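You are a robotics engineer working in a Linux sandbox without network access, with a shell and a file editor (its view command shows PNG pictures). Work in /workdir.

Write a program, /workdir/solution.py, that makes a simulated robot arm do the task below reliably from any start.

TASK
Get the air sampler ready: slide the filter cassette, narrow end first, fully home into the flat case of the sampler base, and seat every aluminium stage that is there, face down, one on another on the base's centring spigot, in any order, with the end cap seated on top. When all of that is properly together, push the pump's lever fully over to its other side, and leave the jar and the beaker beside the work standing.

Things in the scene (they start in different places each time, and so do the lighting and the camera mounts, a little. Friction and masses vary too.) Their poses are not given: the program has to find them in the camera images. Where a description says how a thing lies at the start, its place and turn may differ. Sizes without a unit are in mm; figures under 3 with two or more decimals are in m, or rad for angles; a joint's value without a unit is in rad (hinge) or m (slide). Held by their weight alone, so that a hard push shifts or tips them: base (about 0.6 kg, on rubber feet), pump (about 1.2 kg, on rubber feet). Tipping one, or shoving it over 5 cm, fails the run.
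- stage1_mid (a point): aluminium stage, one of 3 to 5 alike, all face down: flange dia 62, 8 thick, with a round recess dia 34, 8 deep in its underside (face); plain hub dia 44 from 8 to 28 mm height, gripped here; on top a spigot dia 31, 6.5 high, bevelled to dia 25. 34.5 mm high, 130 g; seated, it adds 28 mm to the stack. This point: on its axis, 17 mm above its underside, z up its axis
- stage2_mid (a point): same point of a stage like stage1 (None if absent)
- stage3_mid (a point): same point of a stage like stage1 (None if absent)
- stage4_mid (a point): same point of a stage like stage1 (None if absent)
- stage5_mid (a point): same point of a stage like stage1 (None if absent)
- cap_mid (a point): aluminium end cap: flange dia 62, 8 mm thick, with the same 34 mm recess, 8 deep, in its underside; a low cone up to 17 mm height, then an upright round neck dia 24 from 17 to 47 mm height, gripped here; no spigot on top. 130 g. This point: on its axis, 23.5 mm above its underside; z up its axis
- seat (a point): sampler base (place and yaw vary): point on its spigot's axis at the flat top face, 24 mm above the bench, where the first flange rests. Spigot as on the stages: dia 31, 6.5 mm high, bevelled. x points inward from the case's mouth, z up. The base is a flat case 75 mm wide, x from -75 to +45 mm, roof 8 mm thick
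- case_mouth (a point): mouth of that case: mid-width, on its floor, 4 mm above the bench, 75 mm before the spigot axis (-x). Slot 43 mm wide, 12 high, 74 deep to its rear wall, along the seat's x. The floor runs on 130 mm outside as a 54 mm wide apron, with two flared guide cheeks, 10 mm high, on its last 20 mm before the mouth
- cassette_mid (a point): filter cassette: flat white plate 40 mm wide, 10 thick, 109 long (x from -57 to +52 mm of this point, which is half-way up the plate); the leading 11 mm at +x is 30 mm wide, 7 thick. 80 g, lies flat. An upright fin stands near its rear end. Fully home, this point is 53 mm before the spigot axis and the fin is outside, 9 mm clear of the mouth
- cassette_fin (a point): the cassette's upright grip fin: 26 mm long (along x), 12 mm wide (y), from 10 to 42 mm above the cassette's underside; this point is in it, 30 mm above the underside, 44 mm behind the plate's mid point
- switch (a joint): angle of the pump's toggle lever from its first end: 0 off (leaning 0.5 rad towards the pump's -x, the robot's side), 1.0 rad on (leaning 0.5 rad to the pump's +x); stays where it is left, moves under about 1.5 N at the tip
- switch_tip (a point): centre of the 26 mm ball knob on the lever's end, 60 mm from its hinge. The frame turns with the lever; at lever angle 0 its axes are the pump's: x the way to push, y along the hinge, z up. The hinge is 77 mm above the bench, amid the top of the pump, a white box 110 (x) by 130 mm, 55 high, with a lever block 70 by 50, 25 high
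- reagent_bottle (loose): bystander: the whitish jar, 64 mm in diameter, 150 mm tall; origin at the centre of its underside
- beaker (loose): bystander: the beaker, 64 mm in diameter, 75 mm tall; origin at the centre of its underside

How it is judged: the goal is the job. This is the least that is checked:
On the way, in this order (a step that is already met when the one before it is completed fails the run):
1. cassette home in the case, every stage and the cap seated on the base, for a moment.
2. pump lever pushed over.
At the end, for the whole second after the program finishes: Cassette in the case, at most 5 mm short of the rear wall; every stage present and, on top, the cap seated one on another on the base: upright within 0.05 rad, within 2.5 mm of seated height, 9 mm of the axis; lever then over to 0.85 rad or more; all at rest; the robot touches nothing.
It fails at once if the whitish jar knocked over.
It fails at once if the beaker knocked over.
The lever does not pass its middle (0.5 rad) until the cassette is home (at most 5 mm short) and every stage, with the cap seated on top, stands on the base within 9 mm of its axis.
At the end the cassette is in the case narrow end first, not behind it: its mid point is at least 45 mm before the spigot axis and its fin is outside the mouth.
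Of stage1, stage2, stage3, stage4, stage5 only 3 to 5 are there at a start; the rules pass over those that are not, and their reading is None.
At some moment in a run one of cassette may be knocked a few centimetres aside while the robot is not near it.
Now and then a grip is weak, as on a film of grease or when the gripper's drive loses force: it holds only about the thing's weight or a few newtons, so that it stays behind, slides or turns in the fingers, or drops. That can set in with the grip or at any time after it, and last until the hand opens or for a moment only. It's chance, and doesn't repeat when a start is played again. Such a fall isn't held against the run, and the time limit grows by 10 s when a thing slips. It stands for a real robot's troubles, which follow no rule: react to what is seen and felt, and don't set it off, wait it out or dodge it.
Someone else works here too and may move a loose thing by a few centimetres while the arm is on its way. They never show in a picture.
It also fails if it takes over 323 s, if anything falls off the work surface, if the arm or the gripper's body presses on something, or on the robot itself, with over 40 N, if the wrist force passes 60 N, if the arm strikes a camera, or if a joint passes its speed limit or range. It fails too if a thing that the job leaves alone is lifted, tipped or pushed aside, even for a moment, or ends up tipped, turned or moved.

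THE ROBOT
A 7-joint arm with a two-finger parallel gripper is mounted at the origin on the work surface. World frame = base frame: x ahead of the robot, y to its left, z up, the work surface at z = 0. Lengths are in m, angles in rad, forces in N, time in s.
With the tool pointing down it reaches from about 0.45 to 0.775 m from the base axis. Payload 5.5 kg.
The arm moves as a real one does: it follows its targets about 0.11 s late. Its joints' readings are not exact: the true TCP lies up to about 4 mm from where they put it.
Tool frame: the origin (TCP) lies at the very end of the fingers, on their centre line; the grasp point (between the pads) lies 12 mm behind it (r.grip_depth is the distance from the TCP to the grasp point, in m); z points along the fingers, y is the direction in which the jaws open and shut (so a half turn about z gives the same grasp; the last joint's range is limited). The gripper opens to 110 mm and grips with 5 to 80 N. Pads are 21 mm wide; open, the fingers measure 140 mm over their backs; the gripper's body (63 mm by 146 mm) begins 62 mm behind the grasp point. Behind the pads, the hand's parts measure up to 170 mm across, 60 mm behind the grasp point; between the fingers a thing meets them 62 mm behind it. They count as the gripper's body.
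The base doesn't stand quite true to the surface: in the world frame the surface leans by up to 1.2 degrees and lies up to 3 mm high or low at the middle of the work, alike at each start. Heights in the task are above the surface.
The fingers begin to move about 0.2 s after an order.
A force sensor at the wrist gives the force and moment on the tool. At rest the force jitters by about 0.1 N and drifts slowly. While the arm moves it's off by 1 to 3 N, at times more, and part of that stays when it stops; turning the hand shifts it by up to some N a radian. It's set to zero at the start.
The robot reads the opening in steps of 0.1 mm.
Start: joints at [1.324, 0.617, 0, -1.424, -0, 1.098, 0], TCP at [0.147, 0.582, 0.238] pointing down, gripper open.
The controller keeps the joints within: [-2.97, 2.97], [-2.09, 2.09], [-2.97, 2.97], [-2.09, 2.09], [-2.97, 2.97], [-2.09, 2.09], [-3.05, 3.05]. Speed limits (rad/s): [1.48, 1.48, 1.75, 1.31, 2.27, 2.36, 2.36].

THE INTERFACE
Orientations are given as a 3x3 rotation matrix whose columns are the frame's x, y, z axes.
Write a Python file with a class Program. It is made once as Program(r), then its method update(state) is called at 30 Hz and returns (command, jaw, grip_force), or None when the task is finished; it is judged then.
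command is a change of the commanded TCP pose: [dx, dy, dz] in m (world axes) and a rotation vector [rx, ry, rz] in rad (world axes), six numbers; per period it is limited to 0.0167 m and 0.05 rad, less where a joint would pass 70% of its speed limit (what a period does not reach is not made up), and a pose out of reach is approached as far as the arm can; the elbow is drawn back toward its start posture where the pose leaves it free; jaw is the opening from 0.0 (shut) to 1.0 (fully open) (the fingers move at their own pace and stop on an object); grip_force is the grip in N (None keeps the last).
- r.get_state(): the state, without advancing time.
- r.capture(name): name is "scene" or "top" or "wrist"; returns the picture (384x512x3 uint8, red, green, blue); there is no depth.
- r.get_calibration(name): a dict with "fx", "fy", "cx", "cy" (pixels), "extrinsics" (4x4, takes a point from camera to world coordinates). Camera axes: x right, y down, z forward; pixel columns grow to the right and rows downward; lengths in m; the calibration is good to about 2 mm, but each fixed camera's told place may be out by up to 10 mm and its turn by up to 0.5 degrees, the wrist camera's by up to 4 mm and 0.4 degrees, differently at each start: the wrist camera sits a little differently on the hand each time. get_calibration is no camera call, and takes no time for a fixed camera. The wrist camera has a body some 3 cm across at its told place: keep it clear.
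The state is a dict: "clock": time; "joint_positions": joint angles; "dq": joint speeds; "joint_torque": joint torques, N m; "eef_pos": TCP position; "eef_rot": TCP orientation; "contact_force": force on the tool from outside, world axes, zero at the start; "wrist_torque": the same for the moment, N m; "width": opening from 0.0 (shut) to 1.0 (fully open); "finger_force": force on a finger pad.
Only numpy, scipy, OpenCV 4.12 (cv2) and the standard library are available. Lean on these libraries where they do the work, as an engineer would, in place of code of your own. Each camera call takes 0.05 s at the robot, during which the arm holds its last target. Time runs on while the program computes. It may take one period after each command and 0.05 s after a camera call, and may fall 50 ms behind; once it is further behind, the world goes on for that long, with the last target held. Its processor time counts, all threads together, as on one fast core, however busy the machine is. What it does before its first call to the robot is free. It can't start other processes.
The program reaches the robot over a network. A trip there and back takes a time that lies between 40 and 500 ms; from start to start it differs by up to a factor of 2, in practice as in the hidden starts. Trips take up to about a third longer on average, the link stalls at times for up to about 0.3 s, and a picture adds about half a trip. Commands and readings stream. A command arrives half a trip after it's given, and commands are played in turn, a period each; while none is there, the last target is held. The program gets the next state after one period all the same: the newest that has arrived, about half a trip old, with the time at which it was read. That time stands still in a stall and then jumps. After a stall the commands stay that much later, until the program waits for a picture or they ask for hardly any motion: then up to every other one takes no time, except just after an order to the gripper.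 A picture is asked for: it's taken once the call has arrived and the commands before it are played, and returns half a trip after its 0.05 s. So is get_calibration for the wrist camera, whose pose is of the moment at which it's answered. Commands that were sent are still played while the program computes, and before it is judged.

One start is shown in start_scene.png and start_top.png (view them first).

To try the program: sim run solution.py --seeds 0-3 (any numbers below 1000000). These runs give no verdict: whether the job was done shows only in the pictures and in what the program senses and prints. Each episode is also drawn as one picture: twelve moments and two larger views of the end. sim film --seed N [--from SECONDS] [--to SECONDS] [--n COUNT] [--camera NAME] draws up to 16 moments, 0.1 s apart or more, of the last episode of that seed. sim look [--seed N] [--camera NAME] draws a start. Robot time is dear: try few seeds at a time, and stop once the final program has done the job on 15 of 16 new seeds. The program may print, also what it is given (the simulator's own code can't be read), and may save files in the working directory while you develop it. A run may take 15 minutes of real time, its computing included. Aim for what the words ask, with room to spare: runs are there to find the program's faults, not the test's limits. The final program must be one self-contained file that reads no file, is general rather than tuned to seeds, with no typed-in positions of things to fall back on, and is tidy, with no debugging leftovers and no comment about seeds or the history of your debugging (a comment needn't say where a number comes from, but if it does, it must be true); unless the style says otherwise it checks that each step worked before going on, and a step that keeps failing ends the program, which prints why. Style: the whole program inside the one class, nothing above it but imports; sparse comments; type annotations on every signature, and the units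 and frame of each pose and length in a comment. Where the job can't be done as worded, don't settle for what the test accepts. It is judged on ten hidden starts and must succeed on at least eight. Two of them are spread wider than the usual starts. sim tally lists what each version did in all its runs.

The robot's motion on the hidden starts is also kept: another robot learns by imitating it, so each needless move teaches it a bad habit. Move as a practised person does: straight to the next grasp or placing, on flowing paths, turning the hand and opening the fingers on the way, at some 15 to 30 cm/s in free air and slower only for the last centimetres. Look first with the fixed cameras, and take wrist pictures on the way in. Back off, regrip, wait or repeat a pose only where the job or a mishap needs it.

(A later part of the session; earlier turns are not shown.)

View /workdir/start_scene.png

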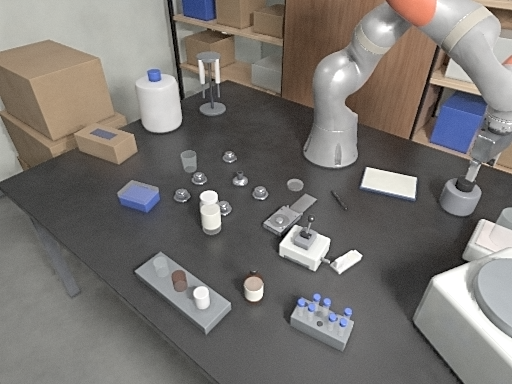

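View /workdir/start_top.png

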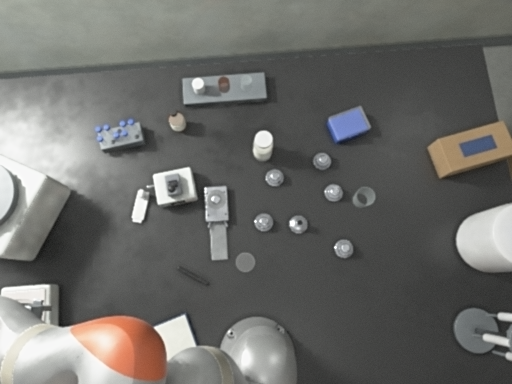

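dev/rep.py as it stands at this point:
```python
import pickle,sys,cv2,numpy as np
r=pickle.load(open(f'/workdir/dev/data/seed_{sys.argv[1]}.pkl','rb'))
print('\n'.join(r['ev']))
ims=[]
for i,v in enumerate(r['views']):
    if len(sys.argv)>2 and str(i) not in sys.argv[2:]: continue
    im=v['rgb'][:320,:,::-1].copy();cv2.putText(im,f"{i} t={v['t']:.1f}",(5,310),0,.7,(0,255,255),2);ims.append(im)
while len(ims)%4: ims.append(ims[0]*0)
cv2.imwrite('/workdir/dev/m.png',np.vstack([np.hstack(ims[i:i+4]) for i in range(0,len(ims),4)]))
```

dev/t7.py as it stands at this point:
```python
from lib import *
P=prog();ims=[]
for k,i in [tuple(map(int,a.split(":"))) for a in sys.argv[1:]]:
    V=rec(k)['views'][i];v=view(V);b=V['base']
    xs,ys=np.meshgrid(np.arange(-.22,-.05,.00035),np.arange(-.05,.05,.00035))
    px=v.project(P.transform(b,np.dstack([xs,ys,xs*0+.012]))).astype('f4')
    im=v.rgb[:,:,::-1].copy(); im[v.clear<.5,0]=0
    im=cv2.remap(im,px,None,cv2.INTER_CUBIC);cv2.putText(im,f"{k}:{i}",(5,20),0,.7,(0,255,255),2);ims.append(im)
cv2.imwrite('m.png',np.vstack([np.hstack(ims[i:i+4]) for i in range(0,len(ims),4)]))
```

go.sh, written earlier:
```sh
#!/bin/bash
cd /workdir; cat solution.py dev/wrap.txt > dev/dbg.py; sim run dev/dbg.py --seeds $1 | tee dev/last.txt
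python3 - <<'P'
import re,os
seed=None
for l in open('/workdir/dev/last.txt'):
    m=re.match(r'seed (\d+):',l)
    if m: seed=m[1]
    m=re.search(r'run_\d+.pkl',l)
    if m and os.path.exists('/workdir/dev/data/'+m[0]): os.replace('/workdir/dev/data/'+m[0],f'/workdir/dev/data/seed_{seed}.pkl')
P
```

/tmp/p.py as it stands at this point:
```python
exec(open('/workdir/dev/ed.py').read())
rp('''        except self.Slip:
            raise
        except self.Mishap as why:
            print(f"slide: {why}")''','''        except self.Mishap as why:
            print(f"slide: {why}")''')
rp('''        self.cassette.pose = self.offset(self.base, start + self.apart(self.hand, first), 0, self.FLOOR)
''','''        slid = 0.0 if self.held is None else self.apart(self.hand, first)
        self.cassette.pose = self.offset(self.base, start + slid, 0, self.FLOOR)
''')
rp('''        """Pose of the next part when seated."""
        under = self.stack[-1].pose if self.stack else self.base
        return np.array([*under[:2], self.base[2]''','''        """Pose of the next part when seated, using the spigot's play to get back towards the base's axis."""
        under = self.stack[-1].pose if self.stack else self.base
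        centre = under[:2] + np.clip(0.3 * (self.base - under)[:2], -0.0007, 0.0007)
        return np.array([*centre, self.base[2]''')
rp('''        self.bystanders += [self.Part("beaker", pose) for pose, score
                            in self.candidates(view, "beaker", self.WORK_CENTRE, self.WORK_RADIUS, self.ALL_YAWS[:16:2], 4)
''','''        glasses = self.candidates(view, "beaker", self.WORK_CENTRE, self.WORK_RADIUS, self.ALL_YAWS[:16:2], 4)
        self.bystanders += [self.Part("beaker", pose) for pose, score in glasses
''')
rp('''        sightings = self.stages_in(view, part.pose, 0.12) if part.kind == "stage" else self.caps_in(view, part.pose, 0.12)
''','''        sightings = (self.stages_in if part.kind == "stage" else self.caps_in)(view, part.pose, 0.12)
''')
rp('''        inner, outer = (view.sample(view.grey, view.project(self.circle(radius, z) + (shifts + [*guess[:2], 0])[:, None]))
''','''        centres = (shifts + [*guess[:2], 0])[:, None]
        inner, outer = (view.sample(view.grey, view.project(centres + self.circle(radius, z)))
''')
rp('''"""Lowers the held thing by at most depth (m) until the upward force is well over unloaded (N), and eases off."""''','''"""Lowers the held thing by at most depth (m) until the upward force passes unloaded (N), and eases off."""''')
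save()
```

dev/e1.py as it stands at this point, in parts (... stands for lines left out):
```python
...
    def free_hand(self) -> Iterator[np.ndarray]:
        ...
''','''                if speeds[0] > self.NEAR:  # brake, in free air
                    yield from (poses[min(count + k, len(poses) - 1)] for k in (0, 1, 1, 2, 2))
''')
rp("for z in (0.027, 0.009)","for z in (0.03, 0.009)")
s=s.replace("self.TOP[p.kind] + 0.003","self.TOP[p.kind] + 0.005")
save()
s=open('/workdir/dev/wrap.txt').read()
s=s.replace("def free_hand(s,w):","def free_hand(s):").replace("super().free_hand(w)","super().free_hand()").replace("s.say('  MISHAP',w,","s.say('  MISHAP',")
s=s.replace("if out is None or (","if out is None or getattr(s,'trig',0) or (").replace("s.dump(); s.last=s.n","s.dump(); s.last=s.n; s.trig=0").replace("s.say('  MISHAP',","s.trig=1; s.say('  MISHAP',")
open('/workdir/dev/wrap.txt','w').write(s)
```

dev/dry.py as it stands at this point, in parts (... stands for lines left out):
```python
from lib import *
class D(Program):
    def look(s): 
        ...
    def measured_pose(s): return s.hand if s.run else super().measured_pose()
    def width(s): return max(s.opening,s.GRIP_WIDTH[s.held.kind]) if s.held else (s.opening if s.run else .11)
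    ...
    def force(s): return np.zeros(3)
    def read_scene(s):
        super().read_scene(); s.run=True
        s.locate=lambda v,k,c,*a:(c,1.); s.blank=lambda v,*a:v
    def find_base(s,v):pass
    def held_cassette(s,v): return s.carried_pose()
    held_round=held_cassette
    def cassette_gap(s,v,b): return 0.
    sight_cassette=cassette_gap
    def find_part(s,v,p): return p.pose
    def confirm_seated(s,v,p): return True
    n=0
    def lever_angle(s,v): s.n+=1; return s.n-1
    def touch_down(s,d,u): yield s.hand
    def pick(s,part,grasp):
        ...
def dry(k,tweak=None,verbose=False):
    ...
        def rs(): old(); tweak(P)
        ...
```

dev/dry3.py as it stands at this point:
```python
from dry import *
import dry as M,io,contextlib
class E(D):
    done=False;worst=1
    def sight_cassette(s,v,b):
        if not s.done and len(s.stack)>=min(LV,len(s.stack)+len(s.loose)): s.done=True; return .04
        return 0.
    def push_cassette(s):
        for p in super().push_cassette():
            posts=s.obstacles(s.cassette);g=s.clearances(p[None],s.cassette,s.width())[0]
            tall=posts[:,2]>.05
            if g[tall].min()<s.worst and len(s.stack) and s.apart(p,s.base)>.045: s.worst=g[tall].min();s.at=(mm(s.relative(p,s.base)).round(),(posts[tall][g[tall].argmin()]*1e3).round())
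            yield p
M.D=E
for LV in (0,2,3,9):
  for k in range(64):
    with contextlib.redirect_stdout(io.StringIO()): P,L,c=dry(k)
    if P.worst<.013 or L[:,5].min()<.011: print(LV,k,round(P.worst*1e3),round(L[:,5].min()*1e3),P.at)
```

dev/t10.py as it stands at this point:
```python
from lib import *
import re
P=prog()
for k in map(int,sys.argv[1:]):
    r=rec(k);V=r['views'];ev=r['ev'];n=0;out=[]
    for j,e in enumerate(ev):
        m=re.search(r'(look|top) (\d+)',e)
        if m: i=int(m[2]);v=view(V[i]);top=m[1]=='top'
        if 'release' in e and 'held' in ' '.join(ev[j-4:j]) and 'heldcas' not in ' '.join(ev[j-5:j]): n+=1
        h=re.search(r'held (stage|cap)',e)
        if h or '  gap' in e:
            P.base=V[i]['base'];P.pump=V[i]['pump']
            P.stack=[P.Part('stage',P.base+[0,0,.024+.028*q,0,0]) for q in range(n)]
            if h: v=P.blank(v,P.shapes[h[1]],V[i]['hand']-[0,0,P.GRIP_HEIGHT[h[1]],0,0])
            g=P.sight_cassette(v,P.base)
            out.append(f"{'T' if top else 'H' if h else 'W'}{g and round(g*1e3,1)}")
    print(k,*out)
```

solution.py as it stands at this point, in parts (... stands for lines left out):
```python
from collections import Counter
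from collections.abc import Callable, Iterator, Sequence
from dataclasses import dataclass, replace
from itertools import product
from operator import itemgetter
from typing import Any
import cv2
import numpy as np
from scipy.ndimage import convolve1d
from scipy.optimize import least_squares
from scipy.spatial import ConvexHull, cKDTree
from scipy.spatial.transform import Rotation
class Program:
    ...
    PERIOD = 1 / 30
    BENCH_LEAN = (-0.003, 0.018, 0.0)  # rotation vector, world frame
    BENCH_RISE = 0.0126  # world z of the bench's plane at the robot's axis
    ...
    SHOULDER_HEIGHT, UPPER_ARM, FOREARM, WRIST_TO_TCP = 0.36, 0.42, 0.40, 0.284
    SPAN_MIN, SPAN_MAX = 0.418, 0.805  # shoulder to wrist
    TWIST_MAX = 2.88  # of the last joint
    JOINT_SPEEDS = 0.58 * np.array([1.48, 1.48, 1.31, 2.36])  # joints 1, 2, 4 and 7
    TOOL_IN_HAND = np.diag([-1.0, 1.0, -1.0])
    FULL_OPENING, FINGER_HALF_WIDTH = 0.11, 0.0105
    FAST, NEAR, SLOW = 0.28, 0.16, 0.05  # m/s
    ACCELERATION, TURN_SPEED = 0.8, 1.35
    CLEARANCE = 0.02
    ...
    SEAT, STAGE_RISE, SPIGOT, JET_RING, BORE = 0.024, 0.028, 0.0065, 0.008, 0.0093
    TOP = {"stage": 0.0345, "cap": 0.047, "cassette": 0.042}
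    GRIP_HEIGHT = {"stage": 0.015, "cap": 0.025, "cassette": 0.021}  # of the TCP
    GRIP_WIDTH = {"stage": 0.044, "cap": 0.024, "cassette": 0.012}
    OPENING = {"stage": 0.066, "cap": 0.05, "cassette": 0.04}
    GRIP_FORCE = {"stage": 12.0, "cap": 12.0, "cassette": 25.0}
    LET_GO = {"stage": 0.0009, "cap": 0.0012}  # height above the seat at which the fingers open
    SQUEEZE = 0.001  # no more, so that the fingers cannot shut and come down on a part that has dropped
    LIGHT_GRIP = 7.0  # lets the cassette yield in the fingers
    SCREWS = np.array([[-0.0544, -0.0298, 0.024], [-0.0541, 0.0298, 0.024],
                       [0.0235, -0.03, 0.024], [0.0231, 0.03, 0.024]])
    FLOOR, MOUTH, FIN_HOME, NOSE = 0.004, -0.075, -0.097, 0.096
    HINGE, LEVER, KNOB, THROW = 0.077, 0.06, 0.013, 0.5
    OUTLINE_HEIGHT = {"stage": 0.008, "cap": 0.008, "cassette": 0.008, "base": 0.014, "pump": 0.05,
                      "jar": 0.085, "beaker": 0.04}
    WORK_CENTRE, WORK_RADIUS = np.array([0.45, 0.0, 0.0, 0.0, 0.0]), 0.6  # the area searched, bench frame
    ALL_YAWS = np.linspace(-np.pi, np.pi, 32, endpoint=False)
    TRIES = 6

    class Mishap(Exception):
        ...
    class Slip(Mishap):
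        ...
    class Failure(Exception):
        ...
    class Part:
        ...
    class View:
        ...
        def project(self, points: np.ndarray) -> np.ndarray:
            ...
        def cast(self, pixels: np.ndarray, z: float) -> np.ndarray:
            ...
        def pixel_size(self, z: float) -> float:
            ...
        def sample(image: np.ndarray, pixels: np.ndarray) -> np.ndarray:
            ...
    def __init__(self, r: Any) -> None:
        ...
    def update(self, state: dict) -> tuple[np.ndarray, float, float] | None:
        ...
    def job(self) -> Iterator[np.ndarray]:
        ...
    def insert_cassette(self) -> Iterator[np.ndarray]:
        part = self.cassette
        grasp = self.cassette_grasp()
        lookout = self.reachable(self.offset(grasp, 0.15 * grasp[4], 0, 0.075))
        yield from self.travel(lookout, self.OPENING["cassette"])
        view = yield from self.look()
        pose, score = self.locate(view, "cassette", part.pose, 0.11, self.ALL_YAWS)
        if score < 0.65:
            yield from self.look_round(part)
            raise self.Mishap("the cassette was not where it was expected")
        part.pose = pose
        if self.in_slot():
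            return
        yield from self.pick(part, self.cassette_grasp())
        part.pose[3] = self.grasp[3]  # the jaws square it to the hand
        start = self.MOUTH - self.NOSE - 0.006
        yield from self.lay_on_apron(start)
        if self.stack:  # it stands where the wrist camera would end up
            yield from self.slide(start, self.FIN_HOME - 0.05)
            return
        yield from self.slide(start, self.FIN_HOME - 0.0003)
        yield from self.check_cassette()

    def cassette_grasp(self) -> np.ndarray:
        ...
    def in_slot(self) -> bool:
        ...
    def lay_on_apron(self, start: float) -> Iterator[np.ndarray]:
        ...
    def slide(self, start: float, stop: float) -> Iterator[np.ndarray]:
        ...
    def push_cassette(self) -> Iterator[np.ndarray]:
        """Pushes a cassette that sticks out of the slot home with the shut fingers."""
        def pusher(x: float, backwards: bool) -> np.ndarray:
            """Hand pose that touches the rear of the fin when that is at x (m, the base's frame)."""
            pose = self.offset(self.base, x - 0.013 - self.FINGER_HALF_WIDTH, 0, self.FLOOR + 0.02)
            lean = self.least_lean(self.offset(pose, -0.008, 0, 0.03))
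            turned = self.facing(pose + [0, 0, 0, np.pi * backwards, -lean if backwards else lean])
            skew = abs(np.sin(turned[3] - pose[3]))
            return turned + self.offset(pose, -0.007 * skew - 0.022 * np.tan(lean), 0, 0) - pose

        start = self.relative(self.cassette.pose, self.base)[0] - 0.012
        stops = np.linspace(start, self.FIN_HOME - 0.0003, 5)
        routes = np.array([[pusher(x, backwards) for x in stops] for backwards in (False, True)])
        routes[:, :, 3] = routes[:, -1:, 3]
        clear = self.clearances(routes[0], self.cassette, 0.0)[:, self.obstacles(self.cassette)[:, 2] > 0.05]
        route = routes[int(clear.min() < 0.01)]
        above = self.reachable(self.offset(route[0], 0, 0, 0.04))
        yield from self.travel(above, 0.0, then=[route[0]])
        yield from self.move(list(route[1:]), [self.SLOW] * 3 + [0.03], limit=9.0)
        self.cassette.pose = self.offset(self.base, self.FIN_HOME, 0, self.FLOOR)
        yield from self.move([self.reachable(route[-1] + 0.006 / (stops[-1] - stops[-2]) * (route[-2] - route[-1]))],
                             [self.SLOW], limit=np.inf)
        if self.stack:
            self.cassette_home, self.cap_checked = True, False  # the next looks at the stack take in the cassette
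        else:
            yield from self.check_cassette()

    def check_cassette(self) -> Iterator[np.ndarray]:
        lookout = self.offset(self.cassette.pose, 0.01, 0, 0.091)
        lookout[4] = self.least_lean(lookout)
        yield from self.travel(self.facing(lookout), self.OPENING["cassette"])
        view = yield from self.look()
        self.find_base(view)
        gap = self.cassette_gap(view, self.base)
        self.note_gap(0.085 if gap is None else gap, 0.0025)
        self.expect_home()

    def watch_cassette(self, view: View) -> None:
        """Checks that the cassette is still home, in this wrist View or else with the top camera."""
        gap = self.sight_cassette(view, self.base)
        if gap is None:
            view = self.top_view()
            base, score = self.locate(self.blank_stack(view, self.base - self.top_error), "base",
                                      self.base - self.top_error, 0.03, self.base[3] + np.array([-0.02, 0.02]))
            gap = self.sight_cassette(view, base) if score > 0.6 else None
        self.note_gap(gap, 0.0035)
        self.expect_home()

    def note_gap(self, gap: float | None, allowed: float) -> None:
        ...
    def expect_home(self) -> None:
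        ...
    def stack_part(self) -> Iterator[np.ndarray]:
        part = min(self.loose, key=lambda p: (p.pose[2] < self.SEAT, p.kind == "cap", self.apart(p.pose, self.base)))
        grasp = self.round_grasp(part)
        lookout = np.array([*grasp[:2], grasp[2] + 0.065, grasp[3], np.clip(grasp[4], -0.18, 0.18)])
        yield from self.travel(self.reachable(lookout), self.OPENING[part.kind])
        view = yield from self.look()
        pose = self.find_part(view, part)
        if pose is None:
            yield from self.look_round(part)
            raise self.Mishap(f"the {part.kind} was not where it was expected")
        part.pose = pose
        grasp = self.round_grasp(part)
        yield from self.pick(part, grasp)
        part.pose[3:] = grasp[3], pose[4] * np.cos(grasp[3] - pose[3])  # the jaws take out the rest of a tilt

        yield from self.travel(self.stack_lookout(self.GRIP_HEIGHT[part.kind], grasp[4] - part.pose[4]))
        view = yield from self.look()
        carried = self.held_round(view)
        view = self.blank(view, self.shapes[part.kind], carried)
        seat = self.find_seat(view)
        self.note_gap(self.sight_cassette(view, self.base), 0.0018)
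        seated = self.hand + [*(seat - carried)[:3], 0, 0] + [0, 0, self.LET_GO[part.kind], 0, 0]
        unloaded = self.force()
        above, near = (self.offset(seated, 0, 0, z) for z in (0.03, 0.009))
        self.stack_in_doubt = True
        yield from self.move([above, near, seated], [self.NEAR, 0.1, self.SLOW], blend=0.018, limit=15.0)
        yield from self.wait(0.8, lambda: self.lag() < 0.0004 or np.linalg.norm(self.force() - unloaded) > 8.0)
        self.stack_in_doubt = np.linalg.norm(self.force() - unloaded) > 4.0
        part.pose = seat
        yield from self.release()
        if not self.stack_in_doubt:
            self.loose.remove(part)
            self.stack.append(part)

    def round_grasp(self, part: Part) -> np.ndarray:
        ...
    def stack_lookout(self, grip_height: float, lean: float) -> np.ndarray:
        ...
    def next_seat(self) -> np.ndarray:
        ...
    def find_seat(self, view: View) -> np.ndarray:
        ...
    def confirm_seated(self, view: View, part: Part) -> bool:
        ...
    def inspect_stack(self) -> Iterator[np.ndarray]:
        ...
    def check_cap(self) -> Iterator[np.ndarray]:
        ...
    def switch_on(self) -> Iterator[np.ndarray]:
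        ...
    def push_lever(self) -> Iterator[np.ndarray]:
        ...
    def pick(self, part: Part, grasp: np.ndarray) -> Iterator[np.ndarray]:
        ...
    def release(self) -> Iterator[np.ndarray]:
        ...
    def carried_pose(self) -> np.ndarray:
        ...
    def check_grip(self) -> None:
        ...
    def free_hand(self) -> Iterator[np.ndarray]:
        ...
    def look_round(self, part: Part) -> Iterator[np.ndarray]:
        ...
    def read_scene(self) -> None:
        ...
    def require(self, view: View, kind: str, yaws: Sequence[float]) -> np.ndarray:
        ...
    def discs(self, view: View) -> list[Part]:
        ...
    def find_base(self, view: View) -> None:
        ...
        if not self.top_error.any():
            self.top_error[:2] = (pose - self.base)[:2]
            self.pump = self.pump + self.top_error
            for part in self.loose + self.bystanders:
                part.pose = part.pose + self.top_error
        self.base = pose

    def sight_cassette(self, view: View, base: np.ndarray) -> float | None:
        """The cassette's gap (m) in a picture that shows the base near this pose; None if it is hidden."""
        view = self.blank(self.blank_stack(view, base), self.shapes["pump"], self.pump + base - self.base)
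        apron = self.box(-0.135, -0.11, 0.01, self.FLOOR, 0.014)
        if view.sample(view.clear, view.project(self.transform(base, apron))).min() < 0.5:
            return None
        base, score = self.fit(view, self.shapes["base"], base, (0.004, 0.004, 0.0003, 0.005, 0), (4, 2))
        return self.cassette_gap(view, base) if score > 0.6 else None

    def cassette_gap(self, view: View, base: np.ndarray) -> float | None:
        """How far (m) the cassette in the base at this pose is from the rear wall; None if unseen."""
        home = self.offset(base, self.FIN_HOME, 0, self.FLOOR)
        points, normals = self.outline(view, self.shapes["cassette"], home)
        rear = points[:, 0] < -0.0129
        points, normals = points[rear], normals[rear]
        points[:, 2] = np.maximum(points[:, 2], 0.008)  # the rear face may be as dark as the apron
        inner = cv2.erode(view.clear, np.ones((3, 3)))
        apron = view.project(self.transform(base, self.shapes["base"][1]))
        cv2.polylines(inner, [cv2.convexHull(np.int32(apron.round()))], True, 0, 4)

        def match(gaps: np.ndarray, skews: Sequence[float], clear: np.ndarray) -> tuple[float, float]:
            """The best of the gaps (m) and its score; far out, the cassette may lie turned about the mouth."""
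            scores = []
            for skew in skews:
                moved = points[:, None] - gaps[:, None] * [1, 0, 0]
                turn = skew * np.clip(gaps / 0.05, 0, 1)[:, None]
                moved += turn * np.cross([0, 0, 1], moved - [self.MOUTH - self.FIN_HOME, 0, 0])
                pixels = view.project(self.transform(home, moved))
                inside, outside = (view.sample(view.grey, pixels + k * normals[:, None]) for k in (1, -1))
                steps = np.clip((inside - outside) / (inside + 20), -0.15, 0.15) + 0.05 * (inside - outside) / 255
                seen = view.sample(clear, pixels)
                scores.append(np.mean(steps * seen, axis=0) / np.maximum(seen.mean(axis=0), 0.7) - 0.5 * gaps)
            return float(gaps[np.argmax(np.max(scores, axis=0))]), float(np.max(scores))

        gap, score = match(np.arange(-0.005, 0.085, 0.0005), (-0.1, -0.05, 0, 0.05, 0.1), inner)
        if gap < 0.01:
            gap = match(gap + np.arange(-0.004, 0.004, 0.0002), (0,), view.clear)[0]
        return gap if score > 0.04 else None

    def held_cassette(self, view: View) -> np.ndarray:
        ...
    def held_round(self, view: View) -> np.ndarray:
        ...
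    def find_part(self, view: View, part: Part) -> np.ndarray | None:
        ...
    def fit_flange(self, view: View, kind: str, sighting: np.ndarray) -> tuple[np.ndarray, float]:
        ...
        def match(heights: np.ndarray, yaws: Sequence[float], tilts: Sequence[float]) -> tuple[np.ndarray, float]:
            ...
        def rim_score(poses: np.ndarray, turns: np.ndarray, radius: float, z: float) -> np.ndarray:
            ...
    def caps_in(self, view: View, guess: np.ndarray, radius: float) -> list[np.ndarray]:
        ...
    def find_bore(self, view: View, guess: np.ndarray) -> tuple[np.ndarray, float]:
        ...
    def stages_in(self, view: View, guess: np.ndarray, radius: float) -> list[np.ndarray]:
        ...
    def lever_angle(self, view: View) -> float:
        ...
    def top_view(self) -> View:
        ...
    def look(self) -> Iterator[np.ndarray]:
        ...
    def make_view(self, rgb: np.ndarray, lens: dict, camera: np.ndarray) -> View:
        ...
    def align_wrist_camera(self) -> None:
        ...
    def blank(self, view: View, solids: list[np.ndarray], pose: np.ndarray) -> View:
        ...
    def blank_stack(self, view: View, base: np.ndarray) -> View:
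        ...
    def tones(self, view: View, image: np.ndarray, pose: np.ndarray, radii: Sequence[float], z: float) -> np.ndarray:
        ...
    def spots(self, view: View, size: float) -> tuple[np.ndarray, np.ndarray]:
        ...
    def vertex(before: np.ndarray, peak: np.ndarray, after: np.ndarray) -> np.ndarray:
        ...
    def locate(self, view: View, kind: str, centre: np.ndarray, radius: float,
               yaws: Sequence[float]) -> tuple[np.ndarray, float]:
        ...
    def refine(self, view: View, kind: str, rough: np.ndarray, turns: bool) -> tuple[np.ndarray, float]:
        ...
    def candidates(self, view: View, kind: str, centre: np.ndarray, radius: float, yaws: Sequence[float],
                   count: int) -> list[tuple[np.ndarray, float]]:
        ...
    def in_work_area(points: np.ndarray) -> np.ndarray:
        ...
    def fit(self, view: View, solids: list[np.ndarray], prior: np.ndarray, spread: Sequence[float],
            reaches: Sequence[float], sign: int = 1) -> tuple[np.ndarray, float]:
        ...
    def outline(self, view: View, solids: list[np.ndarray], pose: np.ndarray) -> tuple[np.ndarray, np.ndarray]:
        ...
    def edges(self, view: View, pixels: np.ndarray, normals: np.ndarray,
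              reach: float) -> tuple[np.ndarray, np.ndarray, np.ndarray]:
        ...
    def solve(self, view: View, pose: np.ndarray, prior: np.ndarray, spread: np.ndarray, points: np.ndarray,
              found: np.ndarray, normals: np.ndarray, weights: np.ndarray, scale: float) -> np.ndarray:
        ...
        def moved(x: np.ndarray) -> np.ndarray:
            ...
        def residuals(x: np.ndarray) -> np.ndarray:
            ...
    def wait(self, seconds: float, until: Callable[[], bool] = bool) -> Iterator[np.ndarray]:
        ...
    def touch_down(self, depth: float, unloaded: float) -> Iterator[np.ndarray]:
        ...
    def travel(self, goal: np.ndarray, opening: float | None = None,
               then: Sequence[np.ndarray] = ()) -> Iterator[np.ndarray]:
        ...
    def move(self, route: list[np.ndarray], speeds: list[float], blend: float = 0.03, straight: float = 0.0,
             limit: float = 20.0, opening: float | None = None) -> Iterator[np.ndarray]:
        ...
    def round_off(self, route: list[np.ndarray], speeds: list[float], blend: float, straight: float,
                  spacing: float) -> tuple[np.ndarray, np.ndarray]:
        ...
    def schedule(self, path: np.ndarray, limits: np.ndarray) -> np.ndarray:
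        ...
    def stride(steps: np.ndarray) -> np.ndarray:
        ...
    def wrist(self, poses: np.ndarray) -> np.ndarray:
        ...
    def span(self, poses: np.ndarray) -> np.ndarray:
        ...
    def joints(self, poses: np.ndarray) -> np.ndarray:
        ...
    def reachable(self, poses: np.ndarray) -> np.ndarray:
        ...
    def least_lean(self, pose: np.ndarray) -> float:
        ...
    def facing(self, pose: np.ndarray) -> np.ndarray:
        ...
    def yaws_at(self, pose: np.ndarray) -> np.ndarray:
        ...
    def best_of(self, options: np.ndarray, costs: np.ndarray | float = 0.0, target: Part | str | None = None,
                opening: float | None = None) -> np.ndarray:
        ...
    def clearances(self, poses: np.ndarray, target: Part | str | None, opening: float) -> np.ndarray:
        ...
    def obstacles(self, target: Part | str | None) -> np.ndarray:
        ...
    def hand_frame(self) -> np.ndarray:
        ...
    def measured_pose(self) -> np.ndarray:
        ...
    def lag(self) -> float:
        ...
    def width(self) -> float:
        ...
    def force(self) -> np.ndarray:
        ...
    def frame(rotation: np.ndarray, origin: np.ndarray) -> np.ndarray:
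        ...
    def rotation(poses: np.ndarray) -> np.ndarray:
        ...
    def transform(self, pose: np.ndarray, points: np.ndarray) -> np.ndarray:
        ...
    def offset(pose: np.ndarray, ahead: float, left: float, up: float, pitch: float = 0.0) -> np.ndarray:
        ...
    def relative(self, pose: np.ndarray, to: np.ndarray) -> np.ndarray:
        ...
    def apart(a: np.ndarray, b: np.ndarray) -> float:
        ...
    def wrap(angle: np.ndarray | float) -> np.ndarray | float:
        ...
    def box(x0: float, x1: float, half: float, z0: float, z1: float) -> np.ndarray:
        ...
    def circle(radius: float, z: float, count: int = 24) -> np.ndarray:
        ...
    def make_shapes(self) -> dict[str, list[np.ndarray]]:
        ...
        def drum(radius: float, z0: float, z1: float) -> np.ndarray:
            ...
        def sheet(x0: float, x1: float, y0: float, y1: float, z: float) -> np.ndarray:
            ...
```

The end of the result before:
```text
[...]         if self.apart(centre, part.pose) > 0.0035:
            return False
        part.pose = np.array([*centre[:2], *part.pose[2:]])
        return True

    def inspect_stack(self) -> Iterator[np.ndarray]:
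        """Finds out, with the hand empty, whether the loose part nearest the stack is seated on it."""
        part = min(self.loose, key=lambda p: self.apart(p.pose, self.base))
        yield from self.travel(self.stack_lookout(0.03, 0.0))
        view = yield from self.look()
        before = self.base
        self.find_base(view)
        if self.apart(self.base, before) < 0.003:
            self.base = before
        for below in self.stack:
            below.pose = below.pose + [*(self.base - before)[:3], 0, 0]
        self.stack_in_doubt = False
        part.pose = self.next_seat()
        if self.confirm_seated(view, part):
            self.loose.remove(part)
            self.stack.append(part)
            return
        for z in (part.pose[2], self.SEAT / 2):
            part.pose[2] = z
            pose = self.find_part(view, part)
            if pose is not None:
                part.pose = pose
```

```bash
cd /workdir && cat > /tmp/p.py <<'P'
exec(open('/workdir/dev/ed.py').read())
rp('''                part.pose = pose
                return
        yield from self.look_round(part)
''','''                part.pose = pose
                break
        else:
            yield from self.look_round(part)
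        raise self.Mishap(f"the {part.kind} is not seated")
''')
save()
P
python3 /tmp/p.py; cd dev; python3 dry.py | tail -1; cd ..; sim run solution.py --seeds 100-103
```

```text
[41.71  6.22  8.46  0.18] [51.07  8.13 15.52  0.7 ]
seed 100: ran (56.48 s, 0.41 s of it while the program computed)
  peaks (forces smoothed over 0.04 s; joint_speed as a share of its limit): {'wrist_N': 13.93, 'joint_speed': 0.55}; upsets: ['cassette knocked at 18.8 s']
  printed:
    Done: cassette home, 4 stages and the cap seated, pump on
seed 101: ran (50.06 s, 0.29 s of it while the program computed)
  peaks (forces smoothed over 0.04 s; joint_speed as a share of its limit): {'wrist_N': 6.02, 'joint_speed': 0.58}; upsets: ['cassette knocked at 33.2 s']
  printed:
    Done: cassette home, 3 stages and the cap seated, pump on
seed 102: ran (64.55 s, 0.33 s of it while the program computed)
  peaks (forces smoothed over 0.04 s; joint_speed as a share of its limit): {'wrist_N': 14.66, 'joint_speed': 0.57}; upsets: ['cassette was moved 26 mm at 1.5 s', 'cassette knocked at 53.3 s']
  printed:
    Done: cassette home, 5 stages and the cap seated, pump on
seed 103: ran (47.9 s, 0.23 s of it while the program computed)
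  peaks (forces smoothed over 0.04 s; joint_speed as a share of its limit): {'wrist_N': 13.12, 'joint_speed': 0.58}; upsets: ['cassette was moved 18 mm at 2.3 s', 'cassette knocked at 34.1 s']
  printed:
    Done: cassette home, 3 stages and the cap seated, pump on
seed 100 drawn, picture: /workdir/pics/film_112_100.png
seed 101 drawn, picture: /workdir/pics/film_112_101.png
seed 102 drawn, picture: /workdir/pics/film_112_102.png
seed 103 drawn, picture: /workdir/pics/film_112_103.png
4 run
```

View /workdir/pics/film_112_102.png

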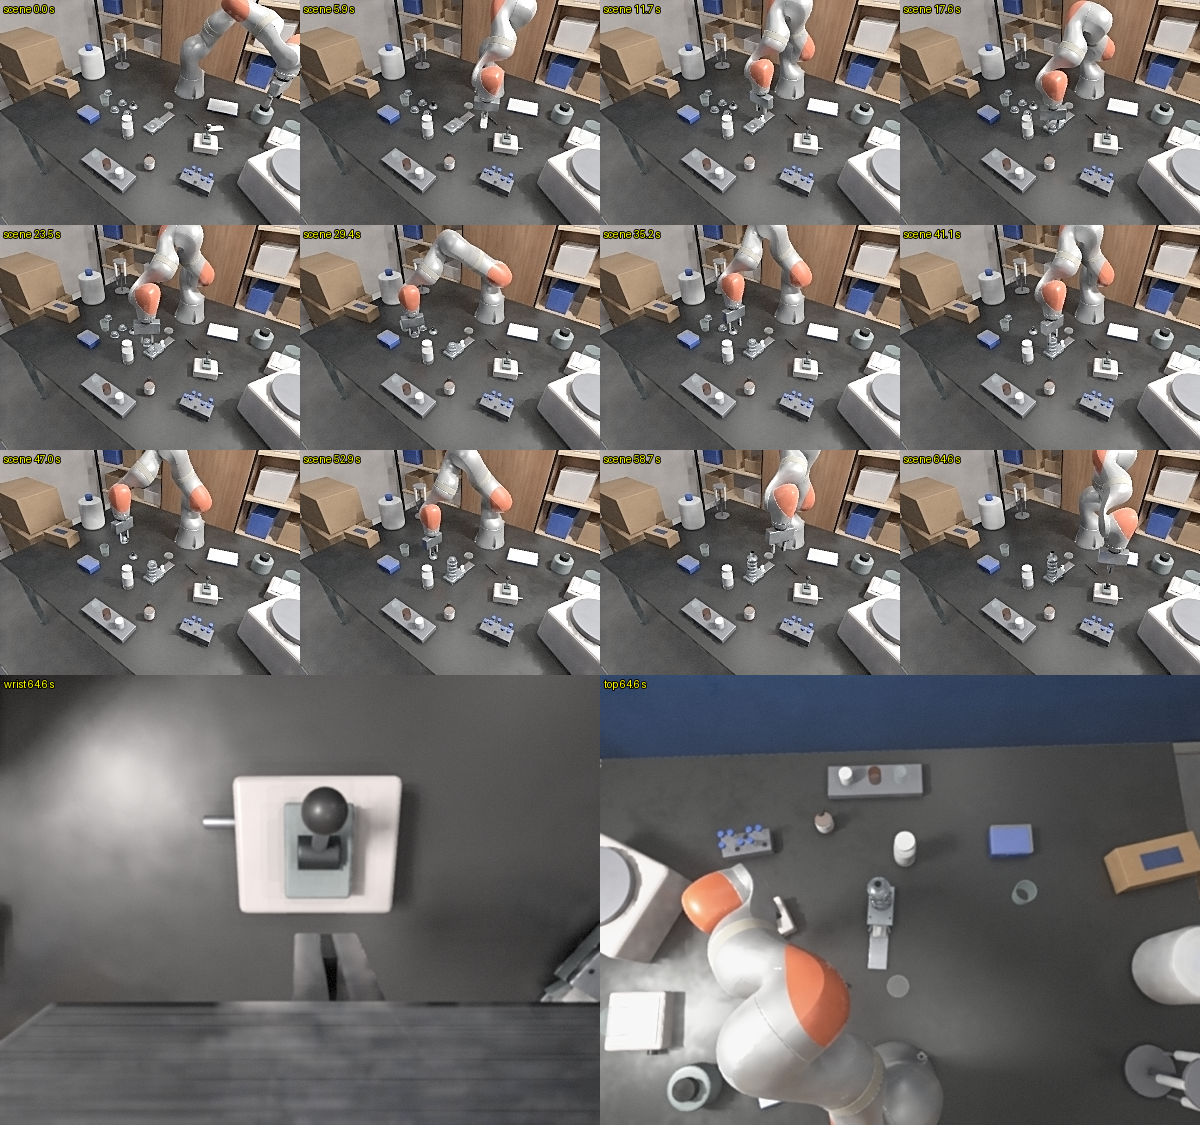

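```bash
cd /workdir && sim run solution.py --seeds 104-109 | grep -v -e drawn -e printed
```

```text
seed 104: stopped at 38.13 s: the force at the wrist passed 60 N (38.13 s, 0.35 s of it while the program computed)
  peaks (forces smoothed over 0.04 s; joint_speed as a share of its limit): {'wrist_N': 72.99, 'joint_speed': 0.51}; upsets: ['cassette knocked at 28.8 s']
seed 105: ran (60.98 s, 0.34 s of it while the program computed)
  peaks (forces smoothed over 0.04 s; joint_speed as a share of its limit): {'wrist_N': 14.3, 'joint_speed': 0.56}; upsets: ['cassette was moved 29 mm at 2.6 s', 'cassette knocked at 45.8 s']
    Done: cassette home, 4 stages and the cap seated, pump on
seed 106: ran (54.31 s, 0.31 s of it while the program computed)
  peaks (forces smoothed over 0.04 s; joint_speed as a share of its limit): {'wrist_N': 14.06, 'joint_speed': 0.55}; upsets: ['cassette knocked at 50.7 s']
    Done: cassette home, 4 stages and the cap seated, pump on
seed 107: ran (58.73 s, 0.37 s of it while the program computed)
  peaks (forces smoothed over 0.04 s; joint_speed as a share of its limit): {'wrist_N': 13.18, 'joint_speed': 0.58}; upsets: ['cassette knocked at 23.9 s']
    Done: cassette home, 5 stages and the cap seated, pump on
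seed 108: ran (54.59 s, 0.27 s of it while the program computed)
  peaks (forces smoothed over 0.04 s; joint_speed as a share of its limit): {'wrist_N': 13.4, 'joint_speed': 0.58}; upsets: ['cassette was moved 27 mm at 2.3 s', 'cassette knocked at 34.3 s']
    Done: cassette home, 4 stages and the cap seated, pump on
seed 109: ran (47.78 s, 0.29 s of it while the program computed)
  peaks (forces smoothed over 0.04 s; joint_speed as a share of its limit): {'wrist_N': 12.84, 'joint_speed': 0.58}
    Done: cassette home, 3 stages and the cap seated, pump on
6 run
```

```bash
cd /workdir; sim film --seed 104 --from 30 --to 38.1 --n 16;  sim film --seed 104 --from 35.5 --to 38.1 --n 16 --camera wrist
```

```text
picture: /workdir/pics/part_5_104.png
picture: /workdir/pics/part_6_104.png
```

View /workdir/pics/part_5_104.png

View /workdir/pics/part_6_104.png

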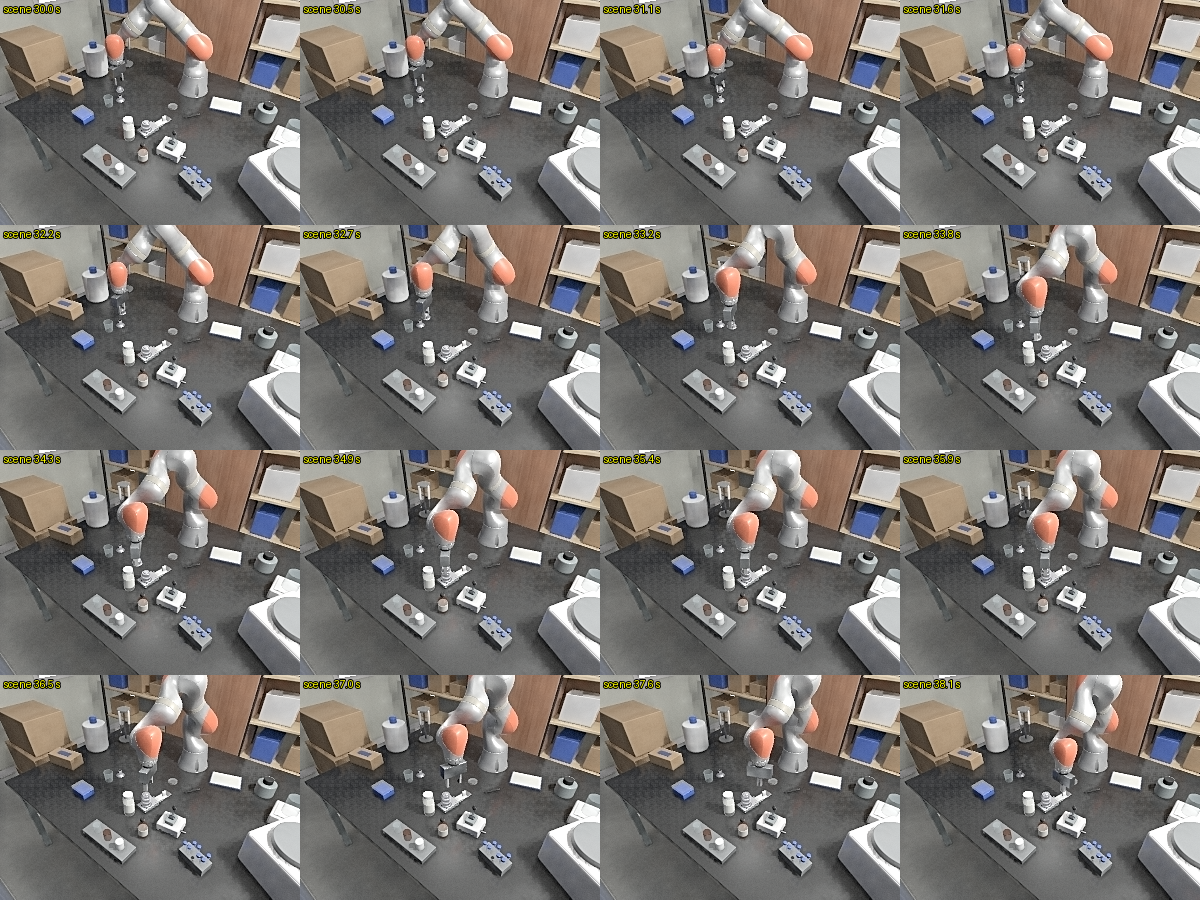

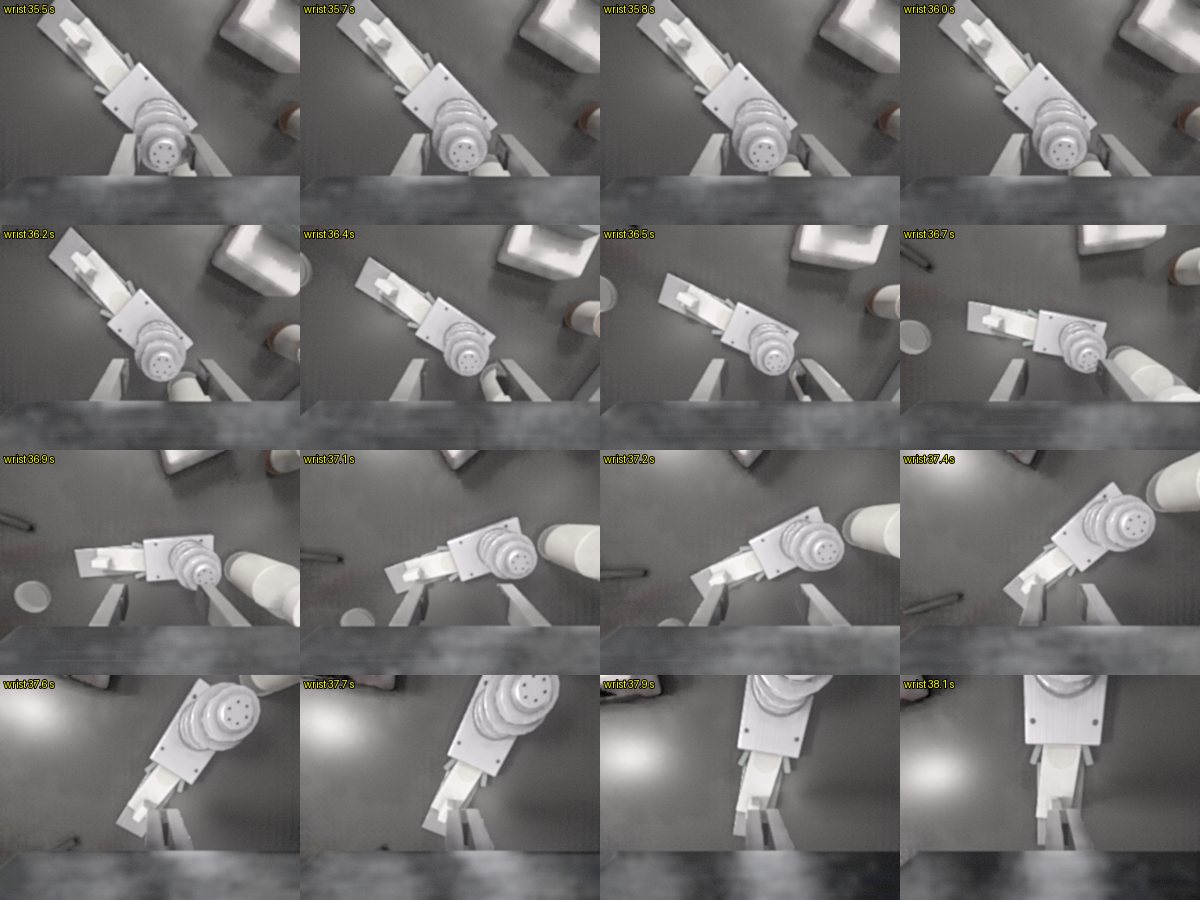

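```bash
cd /workdir; sed -i 's/    def free_hand(s):/    def push_cassette(s):\n        s.say("  PUSH",mm(s.relative(s.cassette.pose,s.base))); s.dump(); yield from super().push_cassette()\n    def free_hand(s):/' dev/wrap.txt; dev/go.sh 104-104 | grep -v -e drawn -e run_ -e printed; cd dev; python3 rep.py 104 | tail -22 | cut -c1-120
```

```text
seed 104: stopped at 38.24 s: the force at the wrist passed 60 N (38.24 s, 0.46 s of it while the program computed)
  peaks (forces smoothed over 0.04 s; joint_speed as a share of its limit): {'wrist_N': 103.55, 'joint_speed': 0.51}; upsets: ['cassette knocked at 28.8 s']
1 run
18.0 look 5 [588.2 -43.4 110.3 141.7   0. ] lag [-0.  0. -0.]
18.0   held stage d [-0.   0.2 -0. ] inhand [ -0.    0.2 -15. ]
18.0   locate base [608.4  25.   -2.2  -8.6   0. ] 0.83
18.0   base [608.2  24.3   0.7  -8.5   0. ] d [-0.6  0.8 -0.7  0.2  0. ]
18.0   gap None
19.4   release [608.3  24.5  40.6 141.7   0. ] F [-0.3  0.3 -1.5]
22.3 look 6 [ 384.9 -323.7   79.9  111.7    0. ] lag [0. 0. 0.]
22.3   part stage (array([ 380.3, -324.5,    0.5,    0. ,    0. ]), 'd', array([-4.7, -0.8,  0.6]))
23.5   picked [ 380.3 -324.5   15.5  111.7    0. ] 43.5
25.7 look 7 [611.  -45.6 107.7 126.7   0. ] lag [-0.1 -0.  -0.1]
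25.7   held stage d [ 0.3  0.2 -0.1] inhand [  0.3   0.2 -15.1]
25.7   seated True [0.2 0.4] axis [0.2 0.4] [array([0.1, 0.4, 0.3])]
26.9   release [608.7  24.5  68.7 126.7   0. ] F [-0.2  0.1 -1.7]
30.2 look 8 [ 382.8 -436.    79.9   96.7    0. ] lag [-0. -0.  0.]
30.2   part stage (array([ 377.5, -437. ,   -0.3,    0. ,    0. ]), 'd', array([-5.3, -0.9, -0.2]))
31.4   picked [ 377.5 -437.    14.7   96.7    0. ] 43.5
34.1 look 9 [611.1 -45.4 135.7 126.7   0. ] lag [-0.   0.  -0.1]
34.1   held stage d [0.4 0.1 0.7] inhand [  0.4   0.1 -14.3]
34.1   seated True [0.2 0.1] axis [0.3 0.4] [array([0.1, 0. , 0.4])]
34.1   gap 12.5
35.3   release [608.7  24.4  95.9 126.7   0. ] F [-0.1  0.4 -1.5]
35.7   PUSH [-109.5   -0.     4.     0.     0. ]
```

```bash
cd /workdir/dev; python3 rep.py 104 5 7 9 3 >/dev/null; cp m.png m1.png; python3 t7.py 104:5 104:7 104:9 104:3; python3 -c "
import cv2,numpy as np
a=cv2.imread('m1.png');b=cv2.imread('m.png');b=cv2.resize(b,(a.shape[1],b.shape[0]));cv2.imwrite('m.png',np.vstack([a,b]))"
```

View /workdir/dev/m.png

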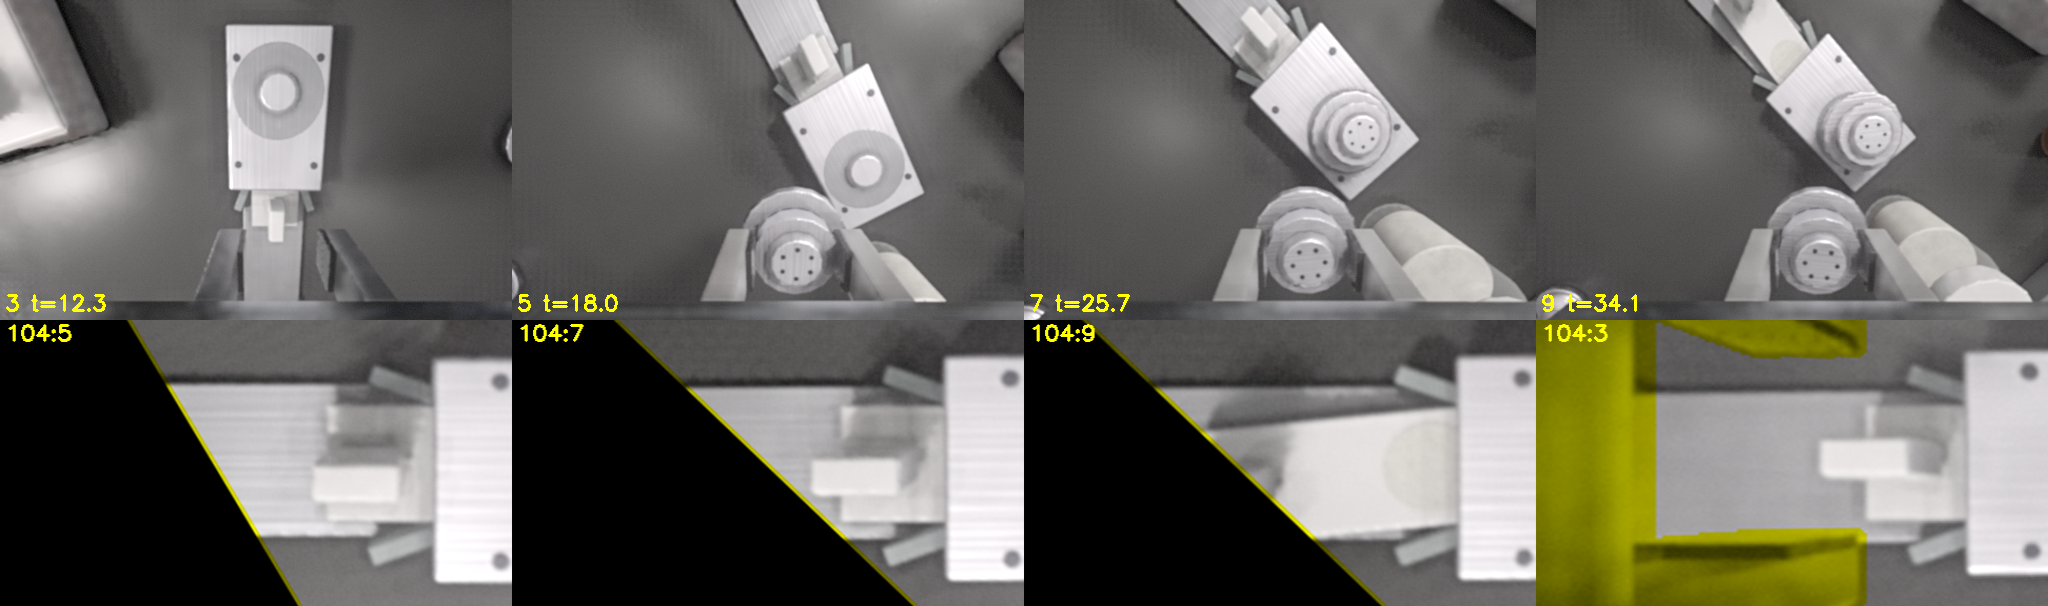

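```bash
cd /workdir && cat > /tmp/p.py <<'P'
exec(open('/workdir/dev/ed.py').read())
between('''        start = self.relative(self.cassette.pose, self.base)[0] - 0.012
''','''        above = self.reachable(self.offset(route[0]''','''        last = self.FIN_HOME - 0.0003
        gaps = self.clearances(pusher(last, False)[None], self.cassette, 0.0)[0]
        flipped = bool(gaps[self.obstacles(self.cassette)[:, 2] > 0.05].min() < 0.012)
        lookout = self.offset(pusher(last if flipped else last - 0.025, flipped), 0, 0, 0.076)
        yield from self.travel(self.reachable(lookout), self.OPENING["stage"])
        view = yield from self.look()
        gap = self.cassette_gap(view, self.base)
        self.note_gap(self.OUT if gap is None else gap, -np.inf)
        if not self.in_slot():
            raise self.Mishap("the cassette is out of the slot")

        stops = np.linspace(self.FIN_HOME - max(gap, 0) - 0.012, last, 5)
        route = np.array([pusher(x, flipped) for x in stops])
        route[:, 3] = route[-1, 3]
''')
rp("self.note_gap(0.085 if gap is None else gap, 0.0025)","self.note_gap(self.OUT if gap is None else gap, 0.0025)")
rp("np.arange(-0.005, 0.085, 0.0005), (-0.1, -0.05, 0, 0.05, 0.1), inner)","np.arange(-0.005, self.OUT, 0.0005), np.linspace(-0.15, 0.15, 7), inner)")
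rp('''    HINGE, LEVER''','''    OUT = 0.085  # the cassette's gap to the rear wall when it is well out of the slot
    HINGE, LEVER''')
between('''        """Checks that the cassette is still home, in''','''        self.note_gap(gap, 0.0035)''','''        """Checks that the cassette is still home, by the best view of the apron: this one or the top camera's."""
        gap = self.sight_cassette(view, self.base, 0.065)
        if gap is None:
            top, guess = self.top_view(), self.base - self.top_error
            base, score = self.locate(self.blank_stack(top, guess), "base", guess, 0.03, [guess[3]] * 2)
            gap = self.sight_cassette(top, base, 0.025) if score > 0.6 else None
        if gap is None:
            gap = self.sight_cassette(view, self.base, 0.025)
''')
rp('''"base", guess, 0.03, [guess[3]] * 2)''','''"base", guess, 0.03, guess[3] + np.array([-0.02, 0.02]))''')
rp("self.note_gap(self.sight_cassette(view, self.base), 0.0018)","self.note_gap(self.sight_cassette(view, self.base, 0.025), 0.0018)")
rp('''    def sight_cassette(self, view: View, base: np.ndarray) -> float | None:
        """The cassette's gap (m) in a picture that shows the base near this pose; None if it is hidden."""''','''    def sight_cassette(self, view: View, base: np.ndarray, length: float) -> float | None:
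        """The cassette's gap (m), with the base near this pose; None unless length (m) of apron behind home shows."""''')
rp("apron = self.box(-0.135, -0.11, 0.01, self.FLOOR, 0.014)","apron = np.vstack([self.box(-0.11 - length * share, -0.11, 0.01, self.FLOOR, 0.014) for share in (0.5, 1)])")
save()
P
python3 /tmp/p.py; awk 'length>120{print FILENAME": "FNR": "length}' solution.py; cd dev; sed -i 's/    sight_cassette=cassette_gap/    def sight_cassette(s,v,b,l): return 0./' dry.py; sed -i 's/def sight_cassette(s,v,b):/def cassette_gap(s,v,b): return 0. if s.cassette_home or not s.done else .055\n    def sight_cassette(s,v,b,l):/; s/(0,2,3,9)/(0,2,3,9)/' dry3.py; python3 dry3.py;  sed -i 's/P.sight_cassette(v,P.base)/P.sight_cassette(v,P.base,.025)/' t10.py; python3 t10.py 1 2 3 5 6 7 8 9 10 11 12 13 15 16 17 18 19 20 21 22 23 24 25 26 28 29 104
```

```text
solution.py: 302: 124
2 2 13 21 (array([-139.,   -0.,   24.,    0.,    8.]), array([508.,  87., 115.,  22.]))
3 22 10 19 (array([-141.,   -0.,   24.,    0.,    5.]), array([532.,   4., 123.,  31.]))
3 27 13 20 (array([-140.,   -0.,   24.,    0.,    4.]), array([537.,  59., 123.,  31.]))
9 22 10 19 (array([-141.,   -0.,   24.,    0.,    5.]), array([532.,   4., 123.,  31.]))
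9 27 13 20 (array([-140.,   -0.,   24.,    0.,    4.]), array([537.,  59., 123.,  31.]))
1 W0.8 H0.5 H0.3 H0.3 H0.7 H14.5 H14.5 W14.5
2 W-2.0 H-0.8 H-0.3 H-0.5 H-0.2 H-0.3 H0.2 W-1.4 W-0.5 W-0.7
3 W-1.2 H-0.8 H-0.7 H-0.8 H-0.7 H42.0 H42.5 W43.0 T-0.0 T-0.2 T0.3
5 W-0.7 HNone H-1.0 H-1.0 H-1.0 H-0.8 T-2.0 T-1.5
6 W-0.5 H-0.0 H-0.2 H0.2 H-0.0 H0.3 H0.1 W0.2 T0.9 T1.8
7 W-1.2 H49.0 H49.0 H49.5 H49.5 H49.5 H50.0 W49.5 W1.7 W0.8 W1.5
8 W-2.0 H-1.2 H-1.0 H-0.3 H-0.3 H-0.5 W-0.5 T-2.2 T-3.2
9 W-1.5 H-1.5 H-1.0 H-1.0 H-0.8 H14.0 W13.5 W-0.3 T-4.5 T-4.1
10 W-1.2 H-1.0 H-1.0 H-1.0 H-0.5 W1.0 W1.0
11 W-0.3 H-1.3 H-0.8 H4.5 H4.6 H5.0 T4.8 W-0.0 T-3.5 T-3.8
12 W-0.6 H-1.2 H-1.3 H-1.3 H-1.2 H-1.0 W-1.0 T-2.5 T-2.9 T-3.1
13 W-2.0 HNone HNone H-0.7 H-0.2 H0.2 H-0.2 W-1.0 T-0.3 T-0.9
15 W-0.0 H-1.7 W-1.7 H-1.2 W-1.2 H50.0 W50.0 H-0.5 W-0.5 TNone W1.3
16 W-1.0 H-1.2 W-1.2 H-1.0 W-1.0 H-0.8 W-0.8 H-1.0 W-1.0 H-1.2 W-1.2 W-0.5
17 W-1.8 H-1.2 W-1.2 H-0.3 W-0.3 H2.0 W2.0 H2.5 W2.5 H2.8 W2.8 H2.8 W2.8 W1.6 T1.4 T1.4
18 W-1.5 H-0.8 W-0.8 H-0.8 W-0.8 H-0.8 W-0.8 H-0.7 W-0.7 H-0.5 W-0.5 H-0.3 W-0.3 W-0.7 W-0.7 W-0.5
19 W-1.2 H-1.2 W-1.2 H-0.5 W-0.5 H-0.3 W-0.3 H0.2 W0.2 H0.5 W0.5 H0.3 W0.3 W0.3 W-0.5 T-0.3
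20 W-1.2 HNone HNone HNone H-0.8 W-0.8 H-0.7 W-0.7 T-4.1 T-3.2
21 W-2.2 H-1.3 W-1.3 H-0.3 W-0.3 H-0.5 W-0.5 H1.0 W1.0 H1.2 W1.2 W0.5 T-0.6 T-0.0
22 W-1.2 H-0.5 W-0.5 H-0.5 W-0.5 H-0.3 W-0.3 H-0.2 W-0.2 W1.0 W0.5
23 W-1.3 HNone H-0.3 W-0.3 H-0.3 W-0.3 H53.0 W53.0 W1.5 T1.0 T0.6
24 W-1.0 H-1.2 W-1.2 H-1.0 W-1.0 H-0.7 W-0.7 H-0.7 W-0.7 W-1.0 W0.7 W47.5 W1.8
25 W-0.7 H-1.2 W-1.2 H-1.2 W-1.2 H-1.0 W-1.0 H-1.0 W-1.0 H-0.8 W-0.8 H-1.0 W-1.0 W-1.2 W0.8 W0.5
26 W-1.5 H-0.8 W-0.8 H-0.8 W-0.8 H-0.7 W-0.7 H-0.7 W-0.7 T-1.2 T-2.0
28 W-1.8 H-0.7 W-0.7 H-0.3 W-0.3 H-0.3 W-0.3 H-0.0 W-0.0 H54.5 W54.5 W1.2 T1.0 W1.6
29 W-0.8 H-0.7 W-0.7 H-0.5 W-0.5 H-0.5 W-0.5 HNone H-0.0 W-0.0 H3.5 W3.5 W0.8 T1.7 T1.6
104 W-1.7 HNone WNone HNone H20.5 W20.5
```

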